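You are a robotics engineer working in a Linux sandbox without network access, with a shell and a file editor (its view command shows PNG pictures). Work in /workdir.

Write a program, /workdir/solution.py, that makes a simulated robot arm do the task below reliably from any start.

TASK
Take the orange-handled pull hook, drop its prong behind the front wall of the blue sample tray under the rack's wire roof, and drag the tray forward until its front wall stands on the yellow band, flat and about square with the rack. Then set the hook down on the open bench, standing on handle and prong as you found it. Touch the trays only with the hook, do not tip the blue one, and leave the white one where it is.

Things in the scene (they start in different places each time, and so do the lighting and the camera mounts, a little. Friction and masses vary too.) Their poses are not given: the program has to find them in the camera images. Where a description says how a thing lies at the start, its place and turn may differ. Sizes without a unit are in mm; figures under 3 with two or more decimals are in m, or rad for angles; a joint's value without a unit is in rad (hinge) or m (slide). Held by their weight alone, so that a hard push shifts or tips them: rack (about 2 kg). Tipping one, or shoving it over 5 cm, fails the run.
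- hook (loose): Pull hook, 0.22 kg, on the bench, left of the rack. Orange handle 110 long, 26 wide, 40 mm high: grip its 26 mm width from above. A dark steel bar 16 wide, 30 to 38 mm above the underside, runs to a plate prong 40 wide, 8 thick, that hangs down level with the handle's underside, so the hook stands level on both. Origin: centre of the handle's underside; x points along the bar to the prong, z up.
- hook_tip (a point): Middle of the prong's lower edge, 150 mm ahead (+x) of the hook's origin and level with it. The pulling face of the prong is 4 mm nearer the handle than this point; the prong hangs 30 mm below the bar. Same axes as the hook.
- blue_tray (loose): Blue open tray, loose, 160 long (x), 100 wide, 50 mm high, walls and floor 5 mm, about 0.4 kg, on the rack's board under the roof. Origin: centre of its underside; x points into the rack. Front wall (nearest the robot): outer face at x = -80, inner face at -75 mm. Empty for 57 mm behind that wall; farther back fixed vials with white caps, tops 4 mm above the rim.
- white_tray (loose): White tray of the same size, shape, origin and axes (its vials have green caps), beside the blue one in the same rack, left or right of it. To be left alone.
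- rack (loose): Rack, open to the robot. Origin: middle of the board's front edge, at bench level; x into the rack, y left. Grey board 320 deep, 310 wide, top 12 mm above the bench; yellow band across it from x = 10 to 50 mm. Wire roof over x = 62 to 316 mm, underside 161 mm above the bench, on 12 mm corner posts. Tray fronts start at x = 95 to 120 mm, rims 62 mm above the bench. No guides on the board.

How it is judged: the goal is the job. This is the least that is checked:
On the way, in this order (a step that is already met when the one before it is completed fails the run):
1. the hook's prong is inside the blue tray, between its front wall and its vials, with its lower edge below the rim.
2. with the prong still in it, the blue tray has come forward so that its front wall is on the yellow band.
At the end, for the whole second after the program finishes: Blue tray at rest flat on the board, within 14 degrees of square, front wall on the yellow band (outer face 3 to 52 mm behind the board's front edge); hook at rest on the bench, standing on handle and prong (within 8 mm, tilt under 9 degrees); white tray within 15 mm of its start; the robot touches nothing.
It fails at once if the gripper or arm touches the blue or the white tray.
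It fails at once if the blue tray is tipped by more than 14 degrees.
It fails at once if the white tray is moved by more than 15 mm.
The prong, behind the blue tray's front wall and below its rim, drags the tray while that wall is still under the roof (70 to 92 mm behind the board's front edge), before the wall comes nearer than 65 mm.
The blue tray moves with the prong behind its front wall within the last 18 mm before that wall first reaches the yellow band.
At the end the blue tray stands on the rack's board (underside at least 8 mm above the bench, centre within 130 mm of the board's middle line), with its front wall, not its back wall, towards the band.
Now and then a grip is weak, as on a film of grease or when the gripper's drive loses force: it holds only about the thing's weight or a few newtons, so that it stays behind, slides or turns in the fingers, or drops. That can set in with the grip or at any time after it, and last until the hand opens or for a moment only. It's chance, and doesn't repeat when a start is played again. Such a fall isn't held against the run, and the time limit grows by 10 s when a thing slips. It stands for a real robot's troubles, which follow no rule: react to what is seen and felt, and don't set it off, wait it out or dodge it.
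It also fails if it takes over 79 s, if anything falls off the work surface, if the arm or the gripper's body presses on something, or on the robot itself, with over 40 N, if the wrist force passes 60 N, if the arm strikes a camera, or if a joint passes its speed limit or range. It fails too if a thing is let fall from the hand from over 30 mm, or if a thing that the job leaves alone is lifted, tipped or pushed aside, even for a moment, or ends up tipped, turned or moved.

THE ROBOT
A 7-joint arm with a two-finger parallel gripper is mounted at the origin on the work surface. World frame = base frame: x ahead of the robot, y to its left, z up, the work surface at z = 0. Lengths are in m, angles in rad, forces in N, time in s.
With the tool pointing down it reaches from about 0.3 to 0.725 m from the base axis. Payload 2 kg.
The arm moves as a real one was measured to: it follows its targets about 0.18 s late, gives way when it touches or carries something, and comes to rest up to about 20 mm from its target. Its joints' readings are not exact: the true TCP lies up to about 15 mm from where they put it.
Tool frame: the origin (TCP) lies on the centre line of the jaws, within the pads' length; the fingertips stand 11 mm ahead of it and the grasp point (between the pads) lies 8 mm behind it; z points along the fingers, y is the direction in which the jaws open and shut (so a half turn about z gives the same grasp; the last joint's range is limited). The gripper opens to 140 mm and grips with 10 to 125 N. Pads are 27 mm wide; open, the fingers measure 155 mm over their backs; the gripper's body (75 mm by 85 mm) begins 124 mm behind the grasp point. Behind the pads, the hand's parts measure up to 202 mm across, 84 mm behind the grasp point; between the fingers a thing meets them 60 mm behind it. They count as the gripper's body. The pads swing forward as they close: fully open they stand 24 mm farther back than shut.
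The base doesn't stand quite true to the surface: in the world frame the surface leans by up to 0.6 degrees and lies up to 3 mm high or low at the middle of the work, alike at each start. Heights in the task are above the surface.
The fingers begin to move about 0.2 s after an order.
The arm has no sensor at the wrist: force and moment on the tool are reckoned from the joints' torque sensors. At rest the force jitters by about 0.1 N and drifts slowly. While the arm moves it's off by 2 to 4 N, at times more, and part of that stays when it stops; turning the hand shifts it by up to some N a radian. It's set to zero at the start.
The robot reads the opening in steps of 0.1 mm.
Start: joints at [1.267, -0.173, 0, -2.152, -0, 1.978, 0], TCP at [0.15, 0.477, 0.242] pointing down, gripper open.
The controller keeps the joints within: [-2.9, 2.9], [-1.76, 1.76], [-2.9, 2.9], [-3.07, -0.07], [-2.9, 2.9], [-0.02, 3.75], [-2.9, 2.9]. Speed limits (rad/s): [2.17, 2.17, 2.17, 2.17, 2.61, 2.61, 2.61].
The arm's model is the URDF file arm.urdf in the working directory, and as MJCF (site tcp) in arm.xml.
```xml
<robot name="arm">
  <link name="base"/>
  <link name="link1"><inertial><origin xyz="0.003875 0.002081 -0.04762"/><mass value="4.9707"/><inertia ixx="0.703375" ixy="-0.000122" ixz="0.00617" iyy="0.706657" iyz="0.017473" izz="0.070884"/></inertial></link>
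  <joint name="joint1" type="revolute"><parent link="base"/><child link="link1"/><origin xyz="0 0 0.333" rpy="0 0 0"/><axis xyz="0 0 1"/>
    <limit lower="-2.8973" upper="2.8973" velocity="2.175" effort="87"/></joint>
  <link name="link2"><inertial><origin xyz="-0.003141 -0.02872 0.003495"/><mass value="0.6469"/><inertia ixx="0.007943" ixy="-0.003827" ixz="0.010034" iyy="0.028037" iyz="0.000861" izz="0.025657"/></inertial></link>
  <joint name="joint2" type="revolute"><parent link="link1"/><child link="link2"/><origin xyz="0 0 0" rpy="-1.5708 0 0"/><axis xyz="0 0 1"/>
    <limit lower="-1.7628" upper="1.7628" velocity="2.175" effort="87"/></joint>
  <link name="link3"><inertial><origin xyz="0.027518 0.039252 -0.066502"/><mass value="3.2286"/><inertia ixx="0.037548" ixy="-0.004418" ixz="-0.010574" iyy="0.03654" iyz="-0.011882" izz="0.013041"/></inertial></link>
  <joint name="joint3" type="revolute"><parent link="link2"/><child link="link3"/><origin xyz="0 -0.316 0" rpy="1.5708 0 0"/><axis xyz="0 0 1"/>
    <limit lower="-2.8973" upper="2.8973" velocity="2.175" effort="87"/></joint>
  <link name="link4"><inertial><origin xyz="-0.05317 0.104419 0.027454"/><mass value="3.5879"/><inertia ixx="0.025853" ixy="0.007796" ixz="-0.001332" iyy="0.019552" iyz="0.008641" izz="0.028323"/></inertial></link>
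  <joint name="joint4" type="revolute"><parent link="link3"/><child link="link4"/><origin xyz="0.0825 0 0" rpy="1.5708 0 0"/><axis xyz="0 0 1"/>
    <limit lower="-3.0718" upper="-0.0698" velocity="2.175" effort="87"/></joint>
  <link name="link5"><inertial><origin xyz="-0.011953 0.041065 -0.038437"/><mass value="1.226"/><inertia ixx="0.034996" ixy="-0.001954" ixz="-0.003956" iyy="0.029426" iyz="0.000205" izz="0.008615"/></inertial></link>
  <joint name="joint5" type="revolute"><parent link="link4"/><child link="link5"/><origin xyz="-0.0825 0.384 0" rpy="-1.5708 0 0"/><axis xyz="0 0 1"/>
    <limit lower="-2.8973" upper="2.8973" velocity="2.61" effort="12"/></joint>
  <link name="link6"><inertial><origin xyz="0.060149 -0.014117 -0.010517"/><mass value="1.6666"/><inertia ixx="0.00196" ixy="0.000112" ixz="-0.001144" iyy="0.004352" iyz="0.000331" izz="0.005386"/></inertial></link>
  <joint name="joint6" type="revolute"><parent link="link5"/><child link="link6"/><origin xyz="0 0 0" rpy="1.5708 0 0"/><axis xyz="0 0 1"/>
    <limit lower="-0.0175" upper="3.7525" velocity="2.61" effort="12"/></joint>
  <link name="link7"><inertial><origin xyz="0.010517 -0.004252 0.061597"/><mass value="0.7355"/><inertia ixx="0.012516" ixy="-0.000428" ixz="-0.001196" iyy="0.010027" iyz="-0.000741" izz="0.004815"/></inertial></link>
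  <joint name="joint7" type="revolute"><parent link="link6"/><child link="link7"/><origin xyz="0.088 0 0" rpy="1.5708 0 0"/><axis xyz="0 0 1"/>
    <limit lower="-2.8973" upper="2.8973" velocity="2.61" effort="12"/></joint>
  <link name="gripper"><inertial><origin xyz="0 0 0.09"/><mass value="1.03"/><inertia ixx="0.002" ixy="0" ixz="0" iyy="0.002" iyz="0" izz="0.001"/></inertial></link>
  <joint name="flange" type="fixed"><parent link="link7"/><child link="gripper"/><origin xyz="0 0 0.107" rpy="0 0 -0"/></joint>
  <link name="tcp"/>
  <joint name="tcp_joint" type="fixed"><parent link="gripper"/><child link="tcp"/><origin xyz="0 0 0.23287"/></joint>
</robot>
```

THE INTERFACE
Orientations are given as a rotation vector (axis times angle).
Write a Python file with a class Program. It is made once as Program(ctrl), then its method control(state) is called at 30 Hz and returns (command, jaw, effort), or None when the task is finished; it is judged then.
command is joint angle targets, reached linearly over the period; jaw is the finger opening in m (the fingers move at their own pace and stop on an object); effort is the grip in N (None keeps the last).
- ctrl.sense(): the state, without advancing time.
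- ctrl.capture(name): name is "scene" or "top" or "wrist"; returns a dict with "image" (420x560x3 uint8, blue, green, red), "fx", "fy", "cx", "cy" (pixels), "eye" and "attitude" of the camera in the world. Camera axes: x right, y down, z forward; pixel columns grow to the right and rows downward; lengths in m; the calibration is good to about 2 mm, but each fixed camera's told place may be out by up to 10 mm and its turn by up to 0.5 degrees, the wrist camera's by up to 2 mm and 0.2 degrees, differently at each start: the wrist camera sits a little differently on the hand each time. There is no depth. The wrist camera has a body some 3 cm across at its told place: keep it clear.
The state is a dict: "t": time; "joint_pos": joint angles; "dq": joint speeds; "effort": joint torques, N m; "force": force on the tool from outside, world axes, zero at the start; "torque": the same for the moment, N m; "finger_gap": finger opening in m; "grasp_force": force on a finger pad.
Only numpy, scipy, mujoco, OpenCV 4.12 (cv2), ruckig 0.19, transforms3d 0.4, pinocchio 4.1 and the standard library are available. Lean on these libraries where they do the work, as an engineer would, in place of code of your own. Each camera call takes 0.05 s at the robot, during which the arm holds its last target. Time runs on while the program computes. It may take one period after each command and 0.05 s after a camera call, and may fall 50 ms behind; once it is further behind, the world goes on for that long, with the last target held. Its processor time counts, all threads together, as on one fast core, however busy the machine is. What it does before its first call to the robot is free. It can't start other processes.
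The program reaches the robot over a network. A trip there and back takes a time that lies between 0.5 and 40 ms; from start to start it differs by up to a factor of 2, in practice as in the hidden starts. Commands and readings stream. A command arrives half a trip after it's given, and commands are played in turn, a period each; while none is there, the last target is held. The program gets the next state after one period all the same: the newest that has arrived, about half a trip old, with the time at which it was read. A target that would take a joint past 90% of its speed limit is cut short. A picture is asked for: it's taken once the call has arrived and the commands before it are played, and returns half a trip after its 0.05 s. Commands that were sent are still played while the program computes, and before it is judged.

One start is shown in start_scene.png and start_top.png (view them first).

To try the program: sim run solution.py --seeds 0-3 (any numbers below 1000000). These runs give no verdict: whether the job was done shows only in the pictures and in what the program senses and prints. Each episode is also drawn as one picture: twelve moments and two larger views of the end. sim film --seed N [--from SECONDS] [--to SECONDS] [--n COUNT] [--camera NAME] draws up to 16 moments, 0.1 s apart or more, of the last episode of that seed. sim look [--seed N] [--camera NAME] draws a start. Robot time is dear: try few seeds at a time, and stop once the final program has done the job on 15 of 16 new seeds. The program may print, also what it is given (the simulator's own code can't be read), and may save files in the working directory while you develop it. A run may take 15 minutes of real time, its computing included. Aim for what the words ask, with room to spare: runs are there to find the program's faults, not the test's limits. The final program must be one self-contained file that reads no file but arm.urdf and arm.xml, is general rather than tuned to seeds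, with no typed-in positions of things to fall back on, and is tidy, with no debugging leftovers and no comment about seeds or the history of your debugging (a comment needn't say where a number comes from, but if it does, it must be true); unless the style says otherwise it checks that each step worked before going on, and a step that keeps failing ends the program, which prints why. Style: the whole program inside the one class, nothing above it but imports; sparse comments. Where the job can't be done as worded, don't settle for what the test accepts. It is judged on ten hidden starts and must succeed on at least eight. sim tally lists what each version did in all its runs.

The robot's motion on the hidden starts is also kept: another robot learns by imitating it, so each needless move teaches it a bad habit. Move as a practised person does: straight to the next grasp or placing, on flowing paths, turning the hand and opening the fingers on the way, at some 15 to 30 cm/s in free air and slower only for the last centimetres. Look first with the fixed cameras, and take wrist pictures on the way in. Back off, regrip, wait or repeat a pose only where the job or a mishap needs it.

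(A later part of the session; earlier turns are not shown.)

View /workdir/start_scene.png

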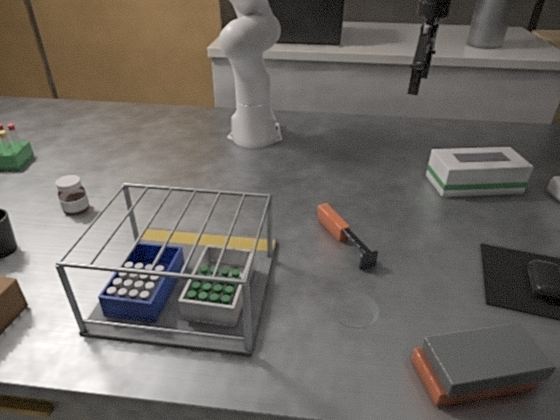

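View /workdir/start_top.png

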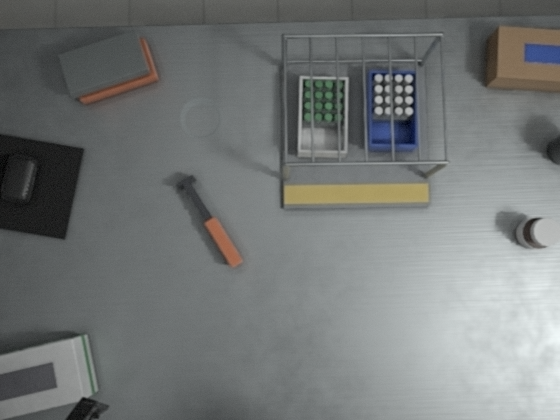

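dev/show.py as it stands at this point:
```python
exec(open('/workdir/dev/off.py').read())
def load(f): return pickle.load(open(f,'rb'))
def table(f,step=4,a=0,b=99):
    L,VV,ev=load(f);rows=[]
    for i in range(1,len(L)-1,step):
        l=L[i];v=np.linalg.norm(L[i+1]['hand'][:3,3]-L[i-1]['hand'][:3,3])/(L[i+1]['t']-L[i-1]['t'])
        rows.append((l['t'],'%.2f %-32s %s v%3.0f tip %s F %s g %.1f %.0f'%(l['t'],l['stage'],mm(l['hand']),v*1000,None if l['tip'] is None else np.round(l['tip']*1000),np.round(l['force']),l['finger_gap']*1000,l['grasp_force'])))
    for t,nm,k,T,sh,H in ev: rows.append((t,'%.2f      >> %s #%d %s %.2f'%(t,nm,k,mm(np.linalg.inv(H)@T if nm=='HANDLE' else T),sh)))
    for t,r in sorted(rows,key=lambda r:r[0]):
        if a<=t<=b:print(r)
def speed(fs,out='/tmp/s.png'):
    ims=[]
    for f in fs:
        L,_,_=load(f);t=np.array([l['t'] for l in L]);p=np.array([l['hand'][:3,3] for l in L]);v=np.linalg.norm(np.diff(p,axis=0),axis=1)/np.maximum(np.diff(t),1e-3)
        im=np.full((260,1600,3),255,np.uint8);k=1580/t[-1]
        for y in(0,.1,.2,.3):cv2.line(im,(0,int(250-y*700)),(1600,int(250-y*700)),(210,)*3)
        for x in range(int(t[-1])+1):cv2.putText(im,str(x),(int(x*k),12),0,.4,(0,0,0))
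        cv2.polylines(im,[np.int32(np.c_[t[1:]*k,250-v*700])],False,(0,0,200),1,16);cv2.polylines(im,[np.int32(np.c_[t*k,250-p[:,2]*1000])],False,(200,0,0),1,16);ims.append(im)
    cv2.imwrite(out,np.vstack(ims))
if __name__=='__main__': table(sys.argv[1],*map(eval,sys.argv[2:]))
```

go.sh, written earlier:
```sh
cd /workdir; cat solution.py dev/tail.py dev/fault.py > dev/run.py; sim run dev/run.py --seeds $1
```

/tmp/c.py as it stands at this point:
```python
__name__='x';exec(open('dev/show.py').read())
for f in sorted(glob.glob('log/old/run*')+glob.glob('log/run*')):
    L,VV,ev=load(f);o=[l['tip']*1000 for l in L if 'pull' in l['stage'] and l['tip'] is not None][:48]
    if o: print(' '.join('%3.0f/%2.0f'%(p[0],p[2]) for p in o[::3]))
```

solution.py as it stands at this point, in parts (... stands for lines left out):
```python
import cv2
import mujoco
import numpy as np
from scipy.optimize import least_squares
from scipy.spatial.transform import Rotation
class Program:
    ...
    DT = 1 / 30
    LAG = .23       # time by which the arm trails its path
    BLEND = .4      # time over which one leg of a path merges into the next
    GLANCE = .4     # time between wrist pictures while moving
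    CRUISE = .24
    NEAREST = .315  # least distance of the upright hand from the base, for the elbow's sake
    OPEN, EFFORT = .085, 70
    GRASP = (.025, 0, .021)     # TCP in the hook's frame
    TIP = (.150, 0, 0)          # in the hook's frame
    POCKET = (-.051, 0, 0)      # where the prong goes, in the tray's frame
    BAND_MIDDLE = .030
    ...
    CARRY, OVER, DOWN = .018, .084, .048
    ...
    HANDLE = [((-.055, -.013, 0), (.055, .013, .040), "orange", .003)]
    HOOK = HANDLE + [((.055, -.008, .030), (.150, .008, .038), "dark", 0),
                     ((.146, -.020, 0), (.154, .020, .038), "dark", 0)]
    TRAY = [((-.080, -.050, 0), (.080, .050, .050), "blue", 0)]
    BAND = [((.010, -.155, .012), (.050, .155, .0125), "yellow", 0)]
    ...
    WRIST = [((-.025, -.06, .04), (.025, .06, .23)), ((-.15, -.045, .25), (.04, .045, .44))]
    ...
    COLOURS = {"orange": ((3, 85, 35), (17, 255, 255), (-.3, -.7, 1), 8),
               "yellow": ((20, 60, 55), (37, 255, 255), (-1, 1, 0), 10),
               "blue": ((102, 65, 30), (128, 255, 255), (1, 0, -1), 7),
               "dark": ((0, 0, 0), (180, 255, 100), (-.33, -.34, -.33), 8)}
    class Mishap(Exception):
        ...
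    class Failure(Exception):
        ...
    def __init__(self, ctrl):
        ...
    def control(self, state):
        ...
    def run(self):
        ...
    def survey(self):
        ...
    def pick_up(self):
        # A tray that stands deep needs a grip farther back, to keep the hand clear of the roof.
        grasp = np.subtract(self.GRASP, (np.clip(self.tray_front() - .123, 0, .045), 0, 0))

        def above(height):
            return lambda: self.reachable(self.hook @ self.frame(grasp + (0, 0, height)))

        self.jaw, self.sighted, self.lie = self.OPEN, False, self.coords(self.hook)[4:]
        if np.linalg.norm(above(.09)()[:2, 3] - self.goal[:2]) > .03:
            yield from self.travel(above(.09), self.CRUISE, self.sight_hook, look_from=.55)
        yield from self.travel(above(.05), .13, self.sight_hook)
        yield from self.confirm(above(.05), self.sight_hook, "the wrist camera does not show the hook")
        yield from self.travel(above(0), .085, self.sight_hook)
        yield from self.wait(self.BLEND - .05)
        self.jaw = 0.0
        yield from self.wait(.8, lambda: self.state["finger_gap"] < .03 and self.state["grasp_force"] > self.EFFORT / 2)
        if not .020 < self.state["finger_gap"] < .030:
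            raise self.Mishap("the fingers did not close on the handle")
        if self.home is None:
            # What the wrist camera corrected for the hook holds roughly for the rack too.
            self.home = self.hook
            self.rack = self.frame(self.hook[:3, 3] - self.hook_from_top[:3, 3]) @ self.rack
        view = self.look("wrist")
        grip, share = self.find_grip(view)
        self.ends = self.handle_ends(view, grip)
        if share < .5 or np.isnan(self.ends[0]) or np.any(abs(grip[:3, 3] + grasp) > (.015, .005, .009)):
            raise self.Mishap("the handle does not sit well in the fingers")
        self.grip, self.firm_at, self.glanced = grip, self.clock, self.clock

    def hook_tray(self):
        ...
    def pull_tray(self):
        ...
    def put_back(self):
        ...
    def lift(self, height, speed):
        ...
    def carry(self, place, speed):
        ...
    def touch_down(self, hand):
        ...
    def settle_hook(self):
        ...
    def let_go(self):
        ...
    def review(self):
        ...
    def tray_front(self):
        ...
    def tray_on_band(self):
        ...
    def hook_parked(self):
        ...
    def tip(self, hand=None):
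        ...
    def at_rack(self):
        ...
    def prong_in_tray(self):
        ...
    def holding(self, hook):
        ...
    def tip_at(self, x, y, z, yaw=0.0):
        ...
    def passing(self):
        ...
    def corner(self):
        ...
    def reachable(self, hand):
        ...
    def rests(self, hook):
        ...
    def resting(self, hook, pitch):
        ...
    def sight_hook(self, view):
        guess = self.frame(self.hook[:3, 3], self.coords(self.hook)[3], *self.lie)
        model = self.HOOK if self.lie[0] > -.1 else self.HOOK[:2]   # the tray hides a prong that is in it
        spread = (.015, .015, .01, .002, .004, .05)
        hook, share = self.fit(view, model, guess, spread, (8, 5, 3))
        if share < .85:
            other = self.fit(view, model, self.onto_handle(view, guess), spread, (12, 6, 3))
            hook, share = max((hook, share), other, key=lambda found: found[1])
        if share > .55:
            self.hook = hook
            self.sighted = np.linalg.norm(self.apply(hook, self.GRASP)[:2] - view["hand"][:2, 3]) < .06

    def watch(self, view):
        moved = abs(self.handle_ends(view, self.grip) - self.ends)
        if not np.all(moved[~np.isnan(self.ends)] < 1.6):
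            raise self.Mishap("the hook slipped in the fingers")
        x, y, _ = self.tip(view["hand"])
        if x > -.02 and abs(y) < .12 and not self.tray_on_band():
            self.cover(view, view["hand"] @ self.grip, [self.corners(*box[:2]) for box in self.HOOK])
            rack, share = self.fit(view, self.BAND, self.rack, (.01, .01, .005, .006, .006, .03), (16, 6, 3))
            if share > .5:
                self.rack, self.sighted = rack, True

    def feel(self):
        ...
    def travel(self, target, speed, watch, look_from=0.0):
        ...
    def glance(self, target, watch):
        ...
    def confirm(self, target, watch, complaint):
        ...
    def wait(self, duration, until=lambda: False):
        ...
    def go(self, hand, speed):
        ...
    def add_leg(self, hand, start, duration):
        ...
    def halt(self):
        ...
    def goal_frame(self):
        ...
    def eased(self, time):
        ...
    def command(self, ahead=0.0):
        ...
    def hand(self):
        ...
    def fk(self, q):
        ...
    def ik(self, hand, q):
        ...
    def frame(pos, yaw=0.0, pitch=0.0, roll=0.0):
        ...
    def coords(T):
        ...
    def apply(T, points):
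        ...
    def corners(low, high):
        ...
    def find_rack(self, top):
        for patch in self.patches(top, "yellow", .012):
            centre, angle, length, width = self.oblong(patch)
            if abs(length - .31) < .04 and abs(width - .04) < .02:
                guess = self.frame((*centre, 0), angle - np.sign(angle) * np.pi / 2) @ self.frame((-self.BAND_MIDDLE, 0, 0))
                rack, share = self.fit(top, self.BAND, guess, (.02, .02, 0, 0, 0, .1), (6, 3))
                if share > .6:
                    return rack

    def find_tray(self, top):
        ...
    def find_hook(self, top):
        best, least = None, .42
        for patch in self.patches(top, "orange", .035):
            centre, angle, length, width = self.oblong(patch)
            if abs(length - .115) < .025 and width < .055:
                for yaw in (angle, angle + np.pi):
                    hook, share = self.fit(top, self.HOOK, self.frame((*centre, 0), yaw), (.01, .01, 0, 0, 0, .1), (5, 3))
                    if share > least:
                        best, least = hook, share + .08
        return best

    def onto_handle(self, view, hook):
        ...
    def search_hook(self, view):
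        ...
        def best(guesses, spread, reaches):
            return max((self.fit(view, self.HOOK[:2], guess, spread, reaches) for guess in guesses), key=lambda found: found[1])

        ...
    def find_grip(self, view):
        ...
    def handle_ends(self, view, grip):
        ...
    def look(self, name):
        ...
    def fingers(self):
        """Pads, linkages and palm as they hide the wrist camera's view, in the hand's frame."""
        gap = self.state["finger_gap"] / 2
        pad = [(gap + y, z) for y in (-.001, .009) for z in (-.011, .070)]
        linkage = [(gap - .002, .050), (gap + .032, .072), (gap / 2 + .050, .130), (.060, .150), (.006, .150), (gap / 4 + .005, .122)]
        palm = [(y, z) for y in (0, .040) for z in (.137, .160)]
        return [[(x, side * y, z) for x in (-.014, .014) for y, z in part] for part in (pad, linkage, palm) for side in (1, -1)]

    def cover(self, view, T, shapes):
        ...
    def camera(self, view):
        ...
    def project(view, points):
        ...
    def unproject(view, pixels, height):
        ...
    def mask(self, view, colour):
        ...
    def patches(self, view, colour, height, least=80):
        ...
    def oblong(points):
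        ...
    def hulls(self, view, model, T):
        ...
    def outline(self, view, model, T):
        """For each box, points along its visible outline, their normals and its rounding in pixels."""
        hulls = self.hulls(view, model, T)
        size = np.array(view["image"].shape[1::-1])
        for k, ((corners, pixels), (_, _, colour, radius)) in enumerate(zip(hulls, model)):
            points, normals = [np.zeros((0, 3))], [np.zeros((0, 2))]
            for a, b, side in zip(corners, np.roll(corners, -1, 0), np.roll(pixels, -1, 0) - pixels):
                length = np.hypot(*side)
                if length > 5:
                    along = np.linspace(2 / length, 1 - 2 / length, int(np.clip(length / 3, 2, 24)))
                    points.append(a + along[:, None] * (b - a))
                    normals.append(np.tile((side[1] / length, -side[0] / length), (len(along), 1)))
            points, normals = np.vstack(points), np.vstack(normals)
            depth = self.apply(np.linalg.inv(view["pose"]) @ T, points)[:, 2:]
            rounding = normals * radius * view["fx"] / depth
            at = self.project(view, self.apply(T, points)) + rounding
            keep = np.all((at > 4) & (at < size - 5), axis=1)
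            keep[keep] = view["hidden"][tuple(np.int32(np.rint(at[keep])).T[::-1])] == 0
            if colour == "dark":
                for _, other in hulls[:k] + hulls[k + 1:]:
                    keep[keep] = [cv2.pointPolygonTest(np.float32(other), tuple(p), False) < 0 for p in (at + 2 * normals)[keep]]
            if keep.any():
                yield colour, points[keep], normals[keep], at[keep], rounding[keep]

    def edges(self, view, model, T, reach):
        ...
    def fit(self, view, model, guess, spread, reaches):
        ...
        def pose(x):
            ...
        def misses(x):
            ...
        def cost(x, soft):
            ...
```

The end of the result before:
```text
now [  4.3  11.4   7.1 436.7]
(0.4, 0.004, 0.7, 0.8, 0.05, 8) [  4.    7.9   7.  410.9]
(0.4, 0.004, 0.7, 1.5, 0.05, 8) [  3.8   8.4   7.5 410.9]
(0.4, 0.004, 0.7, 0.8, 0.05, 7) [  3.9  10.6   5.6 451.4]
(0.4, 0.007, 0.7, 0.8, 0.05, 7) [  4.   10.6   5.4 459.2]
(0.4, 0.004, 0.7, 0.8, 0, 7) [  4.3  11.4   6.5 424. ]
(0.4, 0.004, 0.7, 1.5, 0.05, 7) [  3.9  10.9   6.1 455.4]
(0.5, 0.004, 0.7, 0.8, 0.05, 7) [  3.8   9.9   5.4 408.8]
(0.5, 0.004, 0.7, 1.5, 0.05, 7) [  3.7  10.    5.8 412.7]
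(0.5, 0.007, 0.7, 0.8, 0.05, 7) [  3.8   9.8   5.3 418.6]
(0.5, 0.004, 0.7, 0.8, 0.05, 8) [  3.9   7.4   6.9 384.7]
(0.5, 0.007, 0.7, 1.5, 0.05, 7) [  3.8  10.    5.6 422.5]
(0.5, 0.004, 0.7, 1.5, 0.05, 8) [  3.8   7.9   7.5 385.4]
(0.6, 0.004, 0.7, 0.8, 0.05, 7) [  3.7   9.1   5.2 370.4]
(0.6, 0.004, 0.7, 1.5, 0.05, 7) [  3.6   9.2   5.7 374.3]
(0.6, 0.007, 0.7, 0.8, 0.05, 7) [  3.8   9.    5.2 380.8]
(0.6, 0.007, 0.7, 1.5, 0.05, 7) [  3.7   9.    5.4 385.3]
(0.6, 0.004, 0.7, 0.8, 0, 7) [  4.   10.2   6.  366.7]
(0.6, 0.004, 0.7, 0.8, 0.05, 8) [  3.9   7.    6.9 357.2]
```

```bash
cd /workdir; python dev/show.py log/run_1799221122593290529.pkl 3 0.8 3.6; python dev/show.py log/run_1799221141178446242.pkl 3 0.8 3.4 | grep '>>'
```

View /workdir/pics/part_0_124.png

```text
0.88 pick_up/travel                   [214.2 436.2 212.   61.8   0.7   0.3] v274 tip None F [-2.  3.  2.] g 85.0 0
0.97 pick_up/travel                   [233.4 419.6 201.8  58.3   0.9   0.2] v266 tip None F [-0. -0.  1.] g 85.0 0
1.07 pick_up/travel                   [251.1 404.6 192.3  54.9   1.    0.2] v226 tip None F [-0.  2. -1.] g 85.0 0
1.16      >> HOOK #1 [428.9 267.2   7.2  20.   -0.2  -0. ] 0.93
1.26 pick_up/travel                   [282.4 381.7 181.1  49.    0.6   0.2] v198 tip None F [ 1.  0. -2.] g 85.0 0
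1.36 pick_up/travel                   [297.9 371.  177.1  46.    0.3   0.3] v204 tip None F [-1.  1. -0.] g 85.0 0
1.46 pick_up/travel                   [316.5 360.8 172.2  42.7  -0.1   0.3] v230 tip None F [-1.  1.  0.] g 85.0 0
1.56 pick_up/travel/glance            [336.5 350.1 165.7  39.6  -0.6   0.3] v239 tip None F [-1. -0.  1.] g 85.0 0
1.68      >> HOOK #2 [438.3 262.1 -13.8  20.9  -0.   -0. ] 0.77
1.68      >> HOOK #2 [438.6 261.8 -14.2  21.3  -0.   -0. ] 0.71
1.74 pick_up/travel                   [370.6 325.3 150.1  33.7  -0.4   0.1] v251 tip None F [-1.  2.  0.] g 85.0 0
1.84 pick_up/travel                   [388.3 312.2 143.2  30.9  -0.2  -0.1] v216 tip None F [-0. -0. -1.] g 85.0 0
1.94 pick_up/travel                   [406.1 302.5 138.   28.1  -0.4  -0.2] v211 tip None F [0. 1. 1.] g 85.0 0
2.04 pick_up/confirm/glance           [424.8 293.  131.   25.4  -0.8  -0.3] v233 tip None F [-1.  2.  3.] g 85.0 0
2.16      >> HOOK #3 [425.7 259.9   3.2  20.4  -0.1  -0. ] 0.94
2.23 pick_up/travel                   [453.5 272.3 102.2  21.5  -0.6  -0.5] v266 tip None F [-1. -0.  1.] g 85.0 0
2.33 pick_up/travel                   [459.1 263.2  80.   20.2   0.2  -0.7] v225 tip None F [ 1. -1.  1.] g 85.0 0
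2.42 pick_up/travel                   [460.3 261.7  60.3  20.1   0.7  -0.9] v166 tip None F [ 1. -1.  0.] g 85.0 0
2.52 pick_up/travel                   [459.9 267.1  49.4  20.6   0.6  -0.8] v 84 tip None F [-0.  1. -1.] g 85.0 0
2.62 pick_up/wait                     [459.4 273.9  49.8  21.2   0.1  -0.6] v 45 tip None F [-1.  1. -1.] g 85.0 0
2.71      >> HOOK #4 [423.5 259.3   5.9  20.5  -0.3   0. ] 0.95
2.81 pick_up/wait                     [454.5 274.5  51.6  21.    0.   -0.3] v 67 tip None F [-3.  0. -0.] g 85.0 0
2.91 pick_up/wait                     [451.  269.7  45.5  20.8   0.2  -0.3] v103 tip None F [-1.  0.  1.] g 85.0 0
3.01 pick_up/wait                     [447.3 265.2  36.8  20.5   0.1  -0.2] v 99 tip None F [-1. -1.  1.] g 85.0 0
3.11 pick_up/wait                     [444.9 263.9  28.8  20.5   0.1  -0.2] v 64 tip None F [-2. -1. -0.] g 85.0 0
3.21 pick_up/wait                     [445.2 266.4  25.1  20.7  -0.1  -0.1] v 32 tip None F [-3. -0. -1.] g 85.0 0
3.31 pick_up/wait                     [445.4 268.9  25.6  20.8  -0.3  -0. ] v 29 tip None F [-1. -0. -1.] g 84.1 0
3.41 pick_up/wait                     [446.9 270.5  26.9  20.7  -0.5   0. ] v 19 tip None F [-1.  1. -1.] g 60.6 0
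3.51 pick_up/wait                     [448.  270.   27.3  20.6  -0.6   0. ] v 14 tip None F [-2.  1.  1.] g 35.5 0
1.12      >> HOOK #1 [409.  219.8  -3.7   3.9   0.    0. ] 0.51
1.12      >> HOOK #1 [403.1 223.5   9.1   3.4  -0.2  -0. ] 0.62
1.62      >> HOOK #2 [416.2 215.4 -19.8   3.4  -0.   -0. ] 0.78
1.62      >> HOOK #2 [416.2 215.6 -18.9   3.7  -0.   -0. ] 0.78
2.12      >> HOOK #3 [398.3 216.8   1.4   4.   -0.   -0. ] 0.90
2.66      >> HOOK #4 [395.  216.8   6.4   4.   -0.2   0. ] 0.82
2.66      >> HOOK #4 [395.  216.8   6.3   4.   -0.2   0. ] 0.82
```

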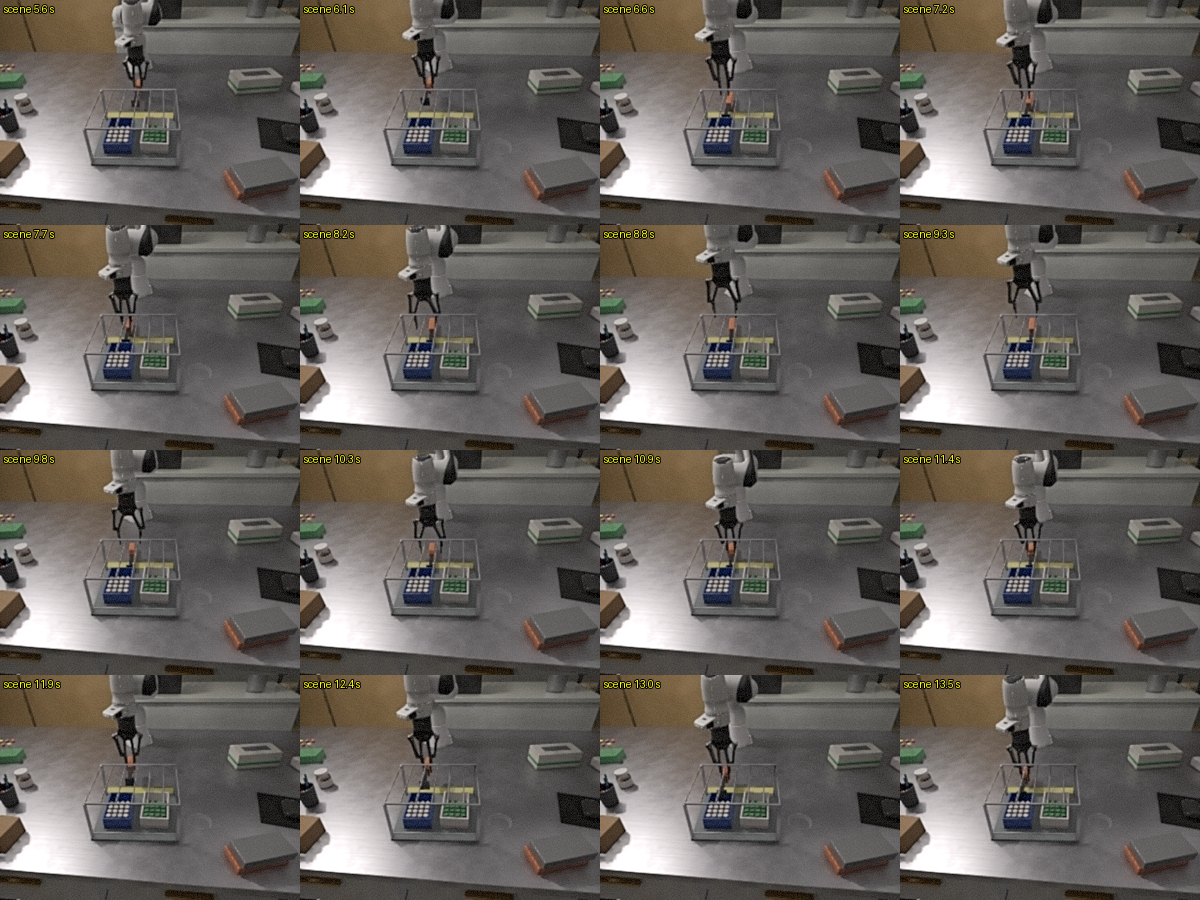

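```bash
cd /workdir; python - <<'E'
s=open('solution.py').read()
def rep(a,b):
    global s
    assert s.count(a)==1,a;s=s.replace(a,b)
rep("        spread = (.015, .015, .01, .002, .004, .05)\n","""        close = np.linalg.norm(self.apply(guess, self.GRASP)[:2] - view["hand"][:2, 3]) < .06
        # From the side the fingers hide part of the hook, and its height cannot be told.
        spread = (.015, .015, .01, .002, .004, .05) if close else (.015, .015, 0, 0, 0, .05)
""")
rep("""            self.hook = hook
            self.sighted = np.linalg.norm(self.apply(hook, self.GRASP)[:2] - view["hand"][:2, 3]) < .06
""","            self.hook, self.sighted = hook, close\n")
blk="""        if self.home is None:
            # What the wrist camera corrected for the hook holds roughly for the rack too.
            self.home = self.hook
            self.rack = self.frame(self.hook[:3, 3] - self.hook_from_top[:3, 3]) @ self.rack
"""
rep(blk,"")
rep("        yield from self.wait(self.BLEND - .05)\n",blk+"        yield from self.wait(self.BLEND - .05)\n")
rep("(16, 6, 3))","(24, 10, 5, 3))")
open('solution.py','w').write(s)
E
cat > /tmp/c.py <<'E'
__name__='x';exec(open('dev/show.py').read())
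for f in sorted(glob.glob('log/old/run*')+glob.glob('log/run*')):
    L,VV,ev=load(f);r0=ev[0][3];h0=max([e for e in ev if e[1]=='HOOK' and e[2]==0],key=lambda e:e[4])[3]
    tg=[e[0] for e in ev if e[1]=='HANDLE'][0];h=[e for e in ev if e[1]=='HOOK' and e[0]<tg][-1][3];B=[e for e in ev if e[1]=='BAND' and e[2]>0]
    if B: print(mm(h)-mm(h0),(mm(B[min(2,len(B)-1)][3])-mm(r0)-np.r_[(mm(h)-mm(h0))[:3],0,0,0]),[round(float(e[4]),2) for e in B[:5]],'minq4 %.3f'%min(l['joint_pos'][3] for l in L))
E
python /tmp/c.py; sed -n 1,345p solution.py
```

```text
[ 9.9 -1.5  1.8  1.6 -2.1 -1.1] [-2.6 -6.6  0.   1.7 -0.1 -0.1] [1.0, 1.0, 0.98, 0.95] minq4 -2.896
[10.3  2.2  4.3  1.3 -1.9 -2. ] [-2.8 -2.8  3.8  1.5 -0.2 -0.2] [1.0, 1.0, 1.0] minq4 -2.793
[ 1.1 -1.1  2.8  1.  -1.6  0.6] [ 0.4 -7.2  3.   1.3 -0.3 -0.1] [1.0, 1.0, 0.98, 1.0] minq4 -2.652
[ 0.4 -9.9  4.9  1.1 -0.9  0.1] [-0.8  1.9  4.   1.1 -0.1 -0.1] [1.0, 1.0, 0.91, 0.97, 0.94] minq4 -2.804
[ -4.1 -13.2   5.7   1.7  -0.5   0. ] [ 4.5 -2.3  3.8  2.  -0.1 -0.1] [0.0, 1.0, 0.94, 0.92, 0.7] minq4 -2.918
[13.5 12.5  5.4  0.8 -0.5  0. ] [ 0.  -4.8 -2.5  1.2 -0.1 -0.1] [0.0, 0.98, 1.0, 1.0, 1.0] minq4 -2.988
[  9.4 -17.6   6.3   1.1  -0.7   0. ] [-2.6 -5.7 -4.1  1.2 -0.1 -0.1] [0.0, 1.0, 1.0, 1.0, 1.0] minq4 -2.889
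[-8.6 -1.3  5.9  1.7 -0.3  0. ] [ 0.1 -2.6 -4.1  1.7 -0.1 -0.1] [0.0, 1.0, 1.0] minq4 -2.800
[ 8.2  1.6  6.7  1.1 -0.3  0. ] [-1.  -2.3 -4.2  1.3 -0.  -0.1] [0.0, 0.0, 0.95, 1.0, 0.97] minq4 -2.970
[ 6.7  0.1  6.3  0.8 -0.2  0. ] [ 1.5 -4.4  0.9  1.3 -0.1 -0.1] [0.0, 0.91, 0.95, 1.0, 0.84] minq4 -2.875
[ 2.4  3.5  7.6  1.1 -0.3  0. ] [-0.6 -4.6 -5.   1.4 -0.1 -0.1] [0.0, 0.98, 1.0, 1.0, 1.0] minq4 -2.963
[-8.6 -1.3  5.9  1.7 -0.3  0. ] [ 0.9 -1.5 -3.5  1.8 -0.1 -0.2] [0.0, 1.0, 0.98, 1.0, 1.0] minq4 -2.821
[ 8.2  1.6  6.7  1.1 -0.3  0. ] [-1.  -2.2 -4.2  1.3 -0.  -0. ] [0.0, 0.0, 0.96, 0.98, 0.98] minq4 -2.983
[ 2.4  3.5  7.6  1.1 -0.3  0. ] [-0.6 -4.6 -5.   1.4 -0.1 -0.1] [0.0, 0.98, 1.0, 1.0, 1.0] minq4 -2.963
[13.3 12.3  6.1  0.9 -0.3  0. ] [ 0.2 -4.6 -3.   1.3 -0.1 -0.1] [0.0, 0.98, 1.0, 1.0, 0.98] minq4 -2.904
[ 6.7  0.1  6.3  0.8 -0.2  0. ] [ 1.5 -4.4  0.9  1.3 -0.1 -0.1] [0.0, 0.91, 0.95, 0.98, 0.86] minq4 -2.904
import cv2
import mujoco
import numpy as np
from scipy.optimize import least_squares
from scipy.spatial.transform import Rotation


class Program:
    """Takes the pull hook, drags the blue tray onto the yellow band and puts the hook back.

    Poses are 4x4 frames with z up; the hand's frame is the tool's, turned over about x.
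    """

    DT = 1 / 30
    LAG = .23       # time by which the arm trails its path
    BLEND = .4      # time over which one leg of a path merges into the next
    GLANCE = .4     # time between wrist pictures while moving
    CRUISE = .24
    NEAREST = .315  # least distance of the upright hand from the base, for the elbow's sake
    OPEN, EFFORT = .085, 70
    GRASP = (.025, 0, .021)     # TCP in the hook's frame
    TIP = (.150, 0, 0)          # in the hook's frame
    POCKET = (-.051, 0, 0)      # where the prong goes, in the tray's frame
    BAND_MIDDLE = .030
    # Heights of the prong's lower edge. Carried low, a hook that slides down stays upright between the pads.
    CARRY, OVER, DOWN = .018, .084, .048

    # Boxes in a thing's own frame: low corner, high corner, colour, radius of the edges.
    HANDLE = [((-.055, -.013, 0), (.055, .013, .040), "orange", .003)]
    HOOK = HANDLE + [((.055, -.008, .030), (.150, .008, .038), "dark", 0),
                     ((.146, -.020, 0), (.154, .020, .038), "dark", 0)]
    TRAY = [((-.080, -.050, 0), (.080, .050, .050), "blue", 0)]
    BAND = [((.010, -.155, .012), (.050, .155, .0125), "yellow", 0)]
    # What the gripper and the wrist above it hide from the top camera.
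    WRIST = [((-.025, -.06, .04), (.025, .06, .23)), ((-.15, -.045, .25), (.04, .045, .44))]

    # HSV range, weights on (B, G, R) that make the colour stand out, least step at an edge.
    COLOURS = {"orange": ((3, 85, 35), (17, 255, 255), (-.3, -.7, 1), 8),
               "yellow": ((20, 60, 55), (37, 255, 255), (-1, 1, 0), 10),
               "blue": ((102, 65, 30), (128, 255, 255), (1, 0, -1), 7),
               "dark": ((0, 0, 0), (180, 255, 100), (-.33, -.34, -.33), 8)}

    class Mishap(Exception):
        """A step went wrong and may be tried again."""

    class Failure(Exception):
        """The job cannot be finished."""

    def __init__(self, ctrl):
        cv2.setNumThreads(1)
        self.ctrl = ctrl
        self.model = mujoco.MjModel.from_xml_path("arm.xml")
        self.data = mujoco.MjData(self.model)
        self.clock = self.glanced = 0.0
        self.jaw = self.OPEN
        self.grip = None    # the hook in the hand's frame, while it is held
        self.home = None
        self.script = self.run()

    def control(self, state):
        self.state = state
        self.clock += self.DT
        return next(self.script, None)

    # ---- the job ----

    def run(self):
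        try:
            self.survey()
            for _ in range(5):
                try:
                    yield from self.pick_up()
                    if not self.tray_on_band():
                        yield from self.hook_tray()
                        yield from self.pull_tray()
                    yield from self.put_back()
                except self.Mishap as mishap:
                    trouble = mishap
                    print(f"{self.state['t']:.1f} s: {mishap}")
                    yield from self.settle_hook()
                else:
                    trouble = "the hook or the tray does not stay in place"
                yield from self.let_go()
                yield from self.review()
                if self.tray_on_band() and self.hook_parked():
                    print(f"Done: the tray's front wall is {self.tray_front() * 1000:.0f} mm behind the board's edge.")
                    return
            raise self.Failure(f"still not done after five tries; last trouble: {trouble}")
        except self.Failure as failure:
            print("Stopped:", failure)

    def survey(self):
        self.q = np.array(self.state["joint_pos"])
        self.trail = [(self.clock - 1, self.q)]
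        self.trim = np.zeros(7)
        self.pose = self.coords(self.hand())
        self.start = self.hand()
        self.halt()
        wrist = self.ctrl.capture("wrist")
        self.mount = np.linalg.inv(self.hand()) @ self.camera(wrist)
        for _ in range(3):
            top = self.look("top")
            self.rack_from_top, self.hook = self.find_rack(top), self.find_hook(top)
            self.tray = None if self.rack_from_top is None else self.find_tray(top)
            if self.tray is not None and self.hook is not None:
                self.rack, self.hook_from_top = self.rack_from_top, self.hook
                return
        raise self.Failure("the top camera does not show the band, the blue tray and the hook")

    def pick_up(self):
        # A tray that stands deep needs a grip farther back, to keep the hand clear of the roof.
        grasp = np.subtract(self.GRASP, (np.clip(self.tray_front() - .123, 0, .045), 0, 0))

        def above(height):
            return lambda: self.reachable(self.hook @ self.frame(grasp + (0, 0, height)))

        self.jaw, self.sighted, self.lie = self.OPEN, False, self.coords(self.hook)[4:]
        if np.linalg.norm(above(.09)()[:2, 3] - self.goal[:2]) > .03:
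            yield from self.travel(above(.09), self.CRUISE, self.sight_hook, look_from=.55)
        yield from self.travel(above(.05), .13, self.sight_hook)
        yield from self.confirm(above(.05), self.sight_hook, "the wrist camera does not show the hook")
        yield from self.travel(above(0), .085, self.sight_hook)
        if self.home is None:
            # What the wrist camera corrected for the hook holds roughly for the rack too.
            self.home = self.hook
            self.rack = self.frame(self.hook[:3, 3] - self.hook_from_top[:3, 3]) @ self.rack
        yield from self.wait(self.BLEND - .05)
        self.jaw = 0.0
        yield from self.wait(.8, lambda: self.state["finger_gap"] < .03 and self.state["grasp_force"] > self.EFFORT / 2)
        if not .020 < self.state["finger_gap"] < .030:
            raise self.Mishap("the fingers did not close on the handle")
        view = self.look("wrist")
        grip, share = self.find_grip(view)
        self.ends = self.handle_ends(view, grip)
        if share < .5 or np.isnan(self.ends[0]) or np.any(abs(grip[:3, 3] + grasp) > (.015, .005, .009)):
            raise self.Mishap("the handle does not sit well in the fingers")
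        self.grip, self.firm_at, self.glanced = grip, self.clock, self.clock

    def hook_tray(self):
        deep, lane, _ = self.apply(self.tray, self.POCKET)
        if not self.prong_in_tray():
            x, y, _ = self.tip()
            if self.at_rack():
                yield from self.lift(self.OVER, .12)
            else:
                yield from self.lift(self.CARRY, .06)
                if x > -.02:
                    yield from self.carry(self.corner(), self.CRUISE)
                yield from self.carry((self.passing(), lane + np.clip(y - lane, -.02, .02), self.CARRY + .003), self.CRUISE)
            if self.tip(self.goal_frame())[0] < deep - .07:
                yield from self.carry((deep - .07, lane, self.OVER), .19)
            yield from self.carry((deep, lane, self.OVER), .13)
            self.sighted = False
            yield from self.wait(.1)
            yield from self.confirm(lambda: self.tip_at(deep, lane, self.OVER), self.watch,
                                    "the wrist camera does not show the band")
        yield from self.carry((deep, lane, self.DOWN), .08)
        yield from self.wait(.1)

    def pull_tray(self):
        lane = self.apply(self.tray, self.POCKET)[1]
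        end = self.BAND_MIDDLE + .008
        yield from self.carry((end + .012, lane, self.DOWN), .11)
        yield from self.carry((end, lane, self.DOWN), .06)
        yield from self.wait(self.BLEND)
        tray = self.find_tray(self.look("top"))
        if tray is None:
            raise self.Mishap("the top camera does not show the tray")
        self.tray = tray
        if not self.tray_on_band():
            raise self.Mishap("the tray did not come onto the band")

    def put_back(self):
        x, y, _ = self.tip(self.goal_frame())
        if self.prong_in_tray():
            free = self.tray_front() + .017
            yield from self.carry((free, y, self.DOWN + .012), .08)
            yield from self.carry((free, y, self.OVER), .11)
        else:
            yield from self.lift(self.OVER if x > self.tray_front() else self.CARRY + .012 * self.at_rack(), .08)
        if x > self.tray_front() and self.at_rack():
            yield from self.carry((self.tray_front() - .022, y, self.OVER - .002), .16)
        if self.at_rack():
            yield from self.carry((self.passing(), y + .025, self.CARRY + .003), .18)
        if self.apply(np.linalg.inv(self.rack) @ self.home, self.TIP)[0] > -.02 and y < .17:
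            yield from self.carry(self.corner(), self.CRUISE)
        yield from self.travel(lambda: self.holding(self.frame((0, 0, self.CARRY)) @ self.home), self.CRUISE, self.watch)
        yield from self.wait(.2)
        yield from self.touch_down(self.holding(self.frame((0, 0, -.002)) @ self.home))
        self.hook = self.home

    def lift(self, height, speed):
        x, y, _, yaw = self.coords(self.goal_frame() @ self.grip)[:4]
        level = self.frame((x, y, self.home[2, 3] + height), yaw, *self.coords(self.home)[4:])
        yield from self.travel(lambda: self.holding(level), speed, self.watch)

    def carry(self, place, speed):
        yield from self.travel(lambda: self.tip_at(*place), speed, self.watch)

    def touch_down(self, hand):
        """Lowers the hand to a pose, or until what it holds is carried by something else."""
        self.grip, rest = None, self.state["force"][2]
        self.go(hand, .055)
        stopped = yield from self.wait(self.legs_end - self.clock + self.BLEND,
                                       lambda: self.state["force"][2] - rest > 8 or self.state["finger_gap"] < .018)
        if stopped:
            self.halt()
            self.go(self.hand(), .2)

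    def settle_hook(self):
        """After a mishap: stops, and if the hook is still in the fingers rests it on what is below."""
        grip, self.grip = self.grip, None
        self.halt()
        if np.linalg.norm(self.state["force"]) > 15:
            self.go(self.hand(), .2)
        if grip is None:
            return
        self.hook = self.hand() @ grip
        if self.state["finger_gap"] > .018:
            pitch = self.rests(self.goal_frame() @ grip)[0]
            rest = self.resting(self.goal_frame() @ grip, pitch)
            yield from self.touch_down(self.reachable(rest @ np.linalg.inv(grip)))

    def let_go(self):
        dropped = self.state["finger_gap"] < .018
        self.jaw = self.OPEN
        if not dropped:
            yield from self.wait(1.0, lambda: self.state["finger_gap"] > .032)
        clear = self.frame((*self.goal[:2], max(self.goal[2], self.rack[2, 3] + .11)), *self.goal[3:])
        self.go(clear, .18)
        if dropped:
            self.go(self.frame(self.apply(self.hook, self.GRASP) * (1, 1, 0) + (0, 0, clear[2, 3]), self.goal[3]), .2)
        yield from self.wait(self.legs_end - self.clock + self.BLEND + .1)

    def review(self):
        """Finds the hook and the tray afresh, standing clear of the top camera's view if need be."""
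        tray = self.find_tray(self.look("top"))
        if tray is not None:
            self.tray = tray
        hook = self.search_hook(self.look("wrist"))
        if hook is None or tray is None:
            self.go(self.frame((*self.goal[:2], self.start[2, 3]), self.goal[3]), .25)
            self.go(self.start, .28)
            yield from self.wait(self.legs_end - self.clock + self.BLEND)
            top = self.look("top")
            tray = self.find_tray(top)
            if hook is None and (seen := self.find_hook(top)) is not None:
                seen = self.rack @ np.linalg.inv(self.rack_from_top) @ seen
                hook = self.resting(seen, self.rests(seen)[0])
            if hook is None or tray is None:
                raise self.Failure("the hook or the blue tray can no longer be seen")
        self.hook, self.tray = hook, tray
        if hook[2, 2] < .8:
            raise self.Failure("the hook has fallen on its side, where its width cannot be gripped from above")
        if self.tray_front() < .005:
            raise self.Failure("the tray has come past the band")

    # ---- where things are ----

    def tray_front(self):
        return self.apply(self.tray, (-.080, 0, 0))[0]

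    def tray_on_band(self):
        return .012 < self.tray_front() < .044 and abs(self.coords(self.tray)[3]) < .2

    def hook_parked(self):
        line = self.apply(np.linalg.inv(self.rack) @ self.hook, np.outer(np.linspace(-.055, .154, 8), (1, 0, 0)))
        return self.hook[2, 2] > .99 and np.all((line[:, 0] < -.02) | (abs(line[:, 1]) > .17))

    def tip(self, hand=None):
        """The held hook's tip in the rack's frame."""
        return self.apply(np.linalg.inv(self.rack) @ (self.hand() if hand is None else hand) @ self.grip, self.TIP)

    def at_rack(self):
        x, y, _ = self.tip()
        return x > -.012 and abs(y) < .18

    def prong_in_tray(self):
        x, y, z = self.apply(np.linalg.inv(self.tray), self.tip())
        return -.082 < x < -.012 and abs(y) < .035 and z < .048

    def holding(self, hook):
        """The hand's pose that puts the held hook at a pose."""
        return hook @ np.linalg.inv(self.grip)

    def tip_at(self, x, y, z, yaw=0.0):
        return self.holding(self.rack @ self.frame((x, y, z), yaw) @ self.frame(np.negative(self.TIP)))

    def passing(self):
        """How far into the rack's frame the prong is while it passes along the board's front edge."""
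        return max(-.025, np.linalg.inv(self.rack)[0, 3] + self.NEAREST + self.TIP[0] - self.GRASP[0])

    def corner(self):
        """Passing place that keeps the prong off the rack's front left post."""
        return self.passing() + .005, .19, self.CARRY + .003, (self.coords(self.home)[3] - self.coords(self.rack)[3]) / 2

    def reachable(self, hand):
        """The same pose, leaning back towards the base no more than the elbow allows."""
        x, y, z, yaw, pitch, roll = self.coords(hand)
        return self.frame((x, y, z), yaw, max(pitch, min(-.01, 2.5 * (self.NEAREST - np.hypot(x, y)))), roll)

    def rests(self, hook):
        """Pitches at which a free hook can lie here, the likeliest first."""
        on_bench, on_board, bar_on_rim, prong_on_rim = 0, -.06, -.175, -.30
        x, y, _ = self.apply(np.linalg.inv(self.rack) @ hook, self.TIP)
        behind = x - self.tray_front()
        if abs(y - self.tray[1, 3]) < .07 and behind > -.008:
            return [on_board, prong_on_rim] if behind < 0 else [bar_on_rim, prong_on_rim]
        return [on_board] if x > -.004 and abs(y) < .175 else [on_bench]

    def resting(self, hook, pitch):
        """The hook pitched, with the rear edge of its handle on the bench."""
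        x, y, _ = self.apply(hook, (0, 0, .02))
        return self.frame((x, y, self.rack[2, 3] + .02 - .055 * pitch), self.coords(hook)[3], pitch) @ self.frame((0, 0, -.02))

    # ---- watching while moving ----

    def sight_hook(self, view):
        guess = self.frame(self.hook[:3, 3], self.coords(self.hook)[3], *self.lie)
        model = self.HOOK if self.lie[0] > -.1 else self.HOOK[:2]   # the tray hides a prong that is in it
        close = np.linalg.norm(self.apply(guess, self.GRASP)[:2] - view["hand"][:2, 3]) < .06
        # From the side the fingers hide part of the hook, and its height cannot be told.
        spread = (.015, .015, .01, .002, .004, .05) if close else (.015, .015, 0, 0, 0, .05)
        hook, share = self.fit(view, model, guess, spread, (8, 5, 3))
        if share < .85:
            other = self.fit(view, model, self.onto_handle(view, guess), spread, (12, 6, 3))
            hook, share = max((hook, share), other, key=lambda found: found[1])
        if share > .55:
            self.hook, self.sighted = hook, close

    def watch(self, view):
        moved = abs(self.handle_ends(view, self.grip) - self.ends)
        if not np.all(moved[~np.isnan(self.ends)] < 1.6):
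            raise self.Mishap("the hook slipped in the fingers")
        x, y, _ = self.tip(view["hand"])
        if x > -.02 and abs(y) < .12 and not self.tray_on_band():
            self.cover(view, view["hand"] @ self.grip, [self.corners(*box[:2]) for box in self.HOOK])
            rack, share = self.fit(view, self.BAND, self.rack, (.01, .01, .005, .006, .006, .03), (24, 10, 5, 3))
            if share > .5:
                self.rack, self.sighted = rack, True

    def feel(self):
        if np.linalg.norm(self.state["force"]) > 20:
            raise self.Mishap("the hand ran into something")
        if self.grip is not None:
```

```bash
cd /workdir; python - <<'E'
s=open('solution.py').read()
def rep(a,b):
    global s
    assert s.count(a)==1,a;s=s.replace(a,b)
rep("""        end = self.BAND_MIDDLE + .008
        yield from self.carry((end + .012, lane, self.DOWN), .11)
""","""        if self.tray_front() > self.BAND_MIDDLE:
            end = self.BAND_MIDDLE + .008
            yield from self.carry((end + .012, lane, self.DOWN), .11)
        else:
            # A tray that has come too far is pushed back by its vials.
            end = self.BAND_MIDDLE + .058
""")
rep("""                yield from self.carry((self.passing(), lane + np.clip(y - lane, -.02, .02), self.CARRY + .003), self.CRUISE)
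""","""                height = self.CARRY + .003 if self.tray_front() > .05 else self.OVER
                yield from self.carry((self.passing(), lane + np.clip(y - lane, -.02, .02), height), self.CRUISE)
""")
rep("""        if self.tray_front() < .005:
            raise self.Failure("the tray has come past the band")
""","")
rep("""        x, y, _ = self.tip()
        return x > -.012 and abs(y) < .18
""","""        x, y, _ = self.tip()
        return x > min(-.012, self.tray_front() - .03) and abs(y) < .18
""")
rep("""        self.home = None
""","""        self.home = None    # where the hook was found
""")
rep("""        if self.prong_in_tray():
            free = self.tray_front() + .017
""","""        if self.prong_in_tray():
            free = np.clip(x, self.tray_front() + .017, self.tray_front() + .045)
""")
rep("""        return self.frame((x, y, self.rack[2, 3] + .02 - .055 * pitch), self.coords(hook)[3], pitch) @ self.frame((0, 0, -.02))
""","""        middle = self.frame((x, y, self.rack[2, 3] + .02 - .055 * pitch), self.coords(hook)[3], pitch)
        return middle @ self.frame((0, 0, -.02))
""")
rep("""            self.go(self.frame(self.apply(self.hook, self.GRASP) * (1, 1, 0) + (0, 0, clear[2, 3]), self.goal[3]), .2)
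""","""            x, y, _ = self.apply(self.hook, self.GRASP)
            self.go(self.frame((x, y, clear[2, 3]), self.goal[3]), .2)
""")
rep("""                guess = self.frame((*centre, 0), angle - np.sign(angle) * np.pi / 2) @ self.frame((-self.BAND_MIDDLE, 0, 0))
""","""                band = self.frame((*centre, 0), angle - np.sign(angle) * np.pi / 2)
                guess = band @ self.frame((-self.BAND_MIDDLE, 0, 0))
""")
rep("""        linkage = [(gap - .002, .050), (gap + .032, .072), (gap / 2 + .050, .130), (.060, .150), (.006, .150), (gap / 4 + .005, .122)]
""","""        linkage = [(gap - .002, .050), (gap + .032, .072), (gap / 2 + .050, .130),
                   (.060, .150), (.006, .150), (gap / 4 + .005, .122)]
""")
rep("""        return [[(x, side * y, z) for x in (-.014, .014) for y, z in part] for part in (pad, linkage, palm) for side in (1, -1)]
""","""        return [[(x, side * y, z) for x in (-.014, .014) for y, z in part]
                for part in (pad, linkage, palm) for side in (1, -1)]
""")
rep("""                    hook, share = self.fit(top, self.HOOK, self.frame((*centre, 0), yaw), (.01, .01, 0, 0, 0, .1), (5, 3))
""","""                    guess = self.frame((*centre, 0), yaw)
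                    hook, share = self.fit(top, self.HOOK, guess, (.01, .01, 0, 0, 0, .1), (5, 3))
""")
rep("""                    keep[keep] = [cv2.pointPolygonTest(np.float32(other), tuple(p), False) < 0 for p in (at + 2 * normals)[keep]]
""","""                    outside = (at + 2 * normals)[keep]
                    keep[keep] = [cv2.pointPolygonTest(np.float32(other), tuple(p), False) < 0 for p in outside]
""")
rep("""            return max((self.fit(view, self.HOOK[:2], guess, spread, reaches) for guess in guesses), key=lambda found: found[1])
""","""            tries = [self.fit(view, self.HOOK[:2], guess, spread, reaches) for guess in guesses]
            return max(tries, key=lambda found: found[1])
""")
open('solution.py','w').write(s)
E
cat >> dev/fault.py <<'E'
    def carry(s,place,speed):
        if s.cfg and s.cfg.get('over') and speed==.06:
            s.cfg['over']=0;place=(place[0]-.035,)+tuple(place[1:])
        yield from super().carry(place,speed)
E
mv log/run* log/old
echo '{"stage":"none","when":"False","dur":0,"over":1}' > dev/q/a
echo '{"stage":"hook_tray","when":"x>40 and abs(y)<100","dur":9,"jaw":0.0259}' > dev/q/b
echo '{"stage":"put_back","when":"x<-10","dur":0.3,"grease":1}' > dev/q/c
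sh dev/go.sh 112,114,116
```

```text
seed 112: ran (35.48 s, 0.14 s of it while the program computed)
  peaks (forces smoothed over 0.04 s; joint_speed as a share of its limit): {'wrist_N': 9.91, 'joint_speed': 0.37}
  printed:
    {'stage': 'none', 'when': 'False', 'dur': 0, 'over': 1}
    9.1 s: the tray did not come onto the band
    15.6 s: the tray did not come onto the band
    22.0 s: the tray did not come onto the band
    26.4 s: the hook slipped in the fingers
    31.3 s: the hook slipped in the fingers
    Stopped: still not done after five tries; last trouble: the hook slipped in the fingers
    log/run_1799221307829342980.pkl
seed 114: ran (18.93 s, 0.09 s of it while the program computed)
  peaks (forces smoothed over 0.04 s; joint_speed as a share of its limit): {'wrist_N': 7.75, 'joint_speed': 0.34}
  printed:
    {'stage': 'put_back', 'when': 'x<-10', 'dur': 0.3, 'grease': 1}
    fault at 9.88 [-11. -56.  52.]
    10.3 s: the hook slipped in the fingers
    Done: the tray's front wall is 31 mm behind the board's edge.
    log/run_1799221282362225965.pkl
seed 116: ran (19.05 s, 0.07 s of it while the program computed)
  peaks (forces smoothed over 0.04 s; joint_speed as a share of its limit): {'wrist_N': 5.16, 'joint_speed': 0.41}
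  printed:
    {'stage': 'hook_tray', 'when': 'x>40 and abs(y)<100', 'dur': 9, 'jaw': 0.0259}
    fault at 6.05 [45. 75. 77.]
    6.5 s: the grip went weak
    Done: the tray's front wall is 29 mm behind the board's edge.
    log/run_1799221285065767328.pkl
seed 112 drawn, picture: /workdir/pics/film_26_112.png
seed 114 drawn, picture: /workdir/pics/film_26_114.png
seed 116 drawn, picture: /workdir/pics/film_26_116.png
3 run
```

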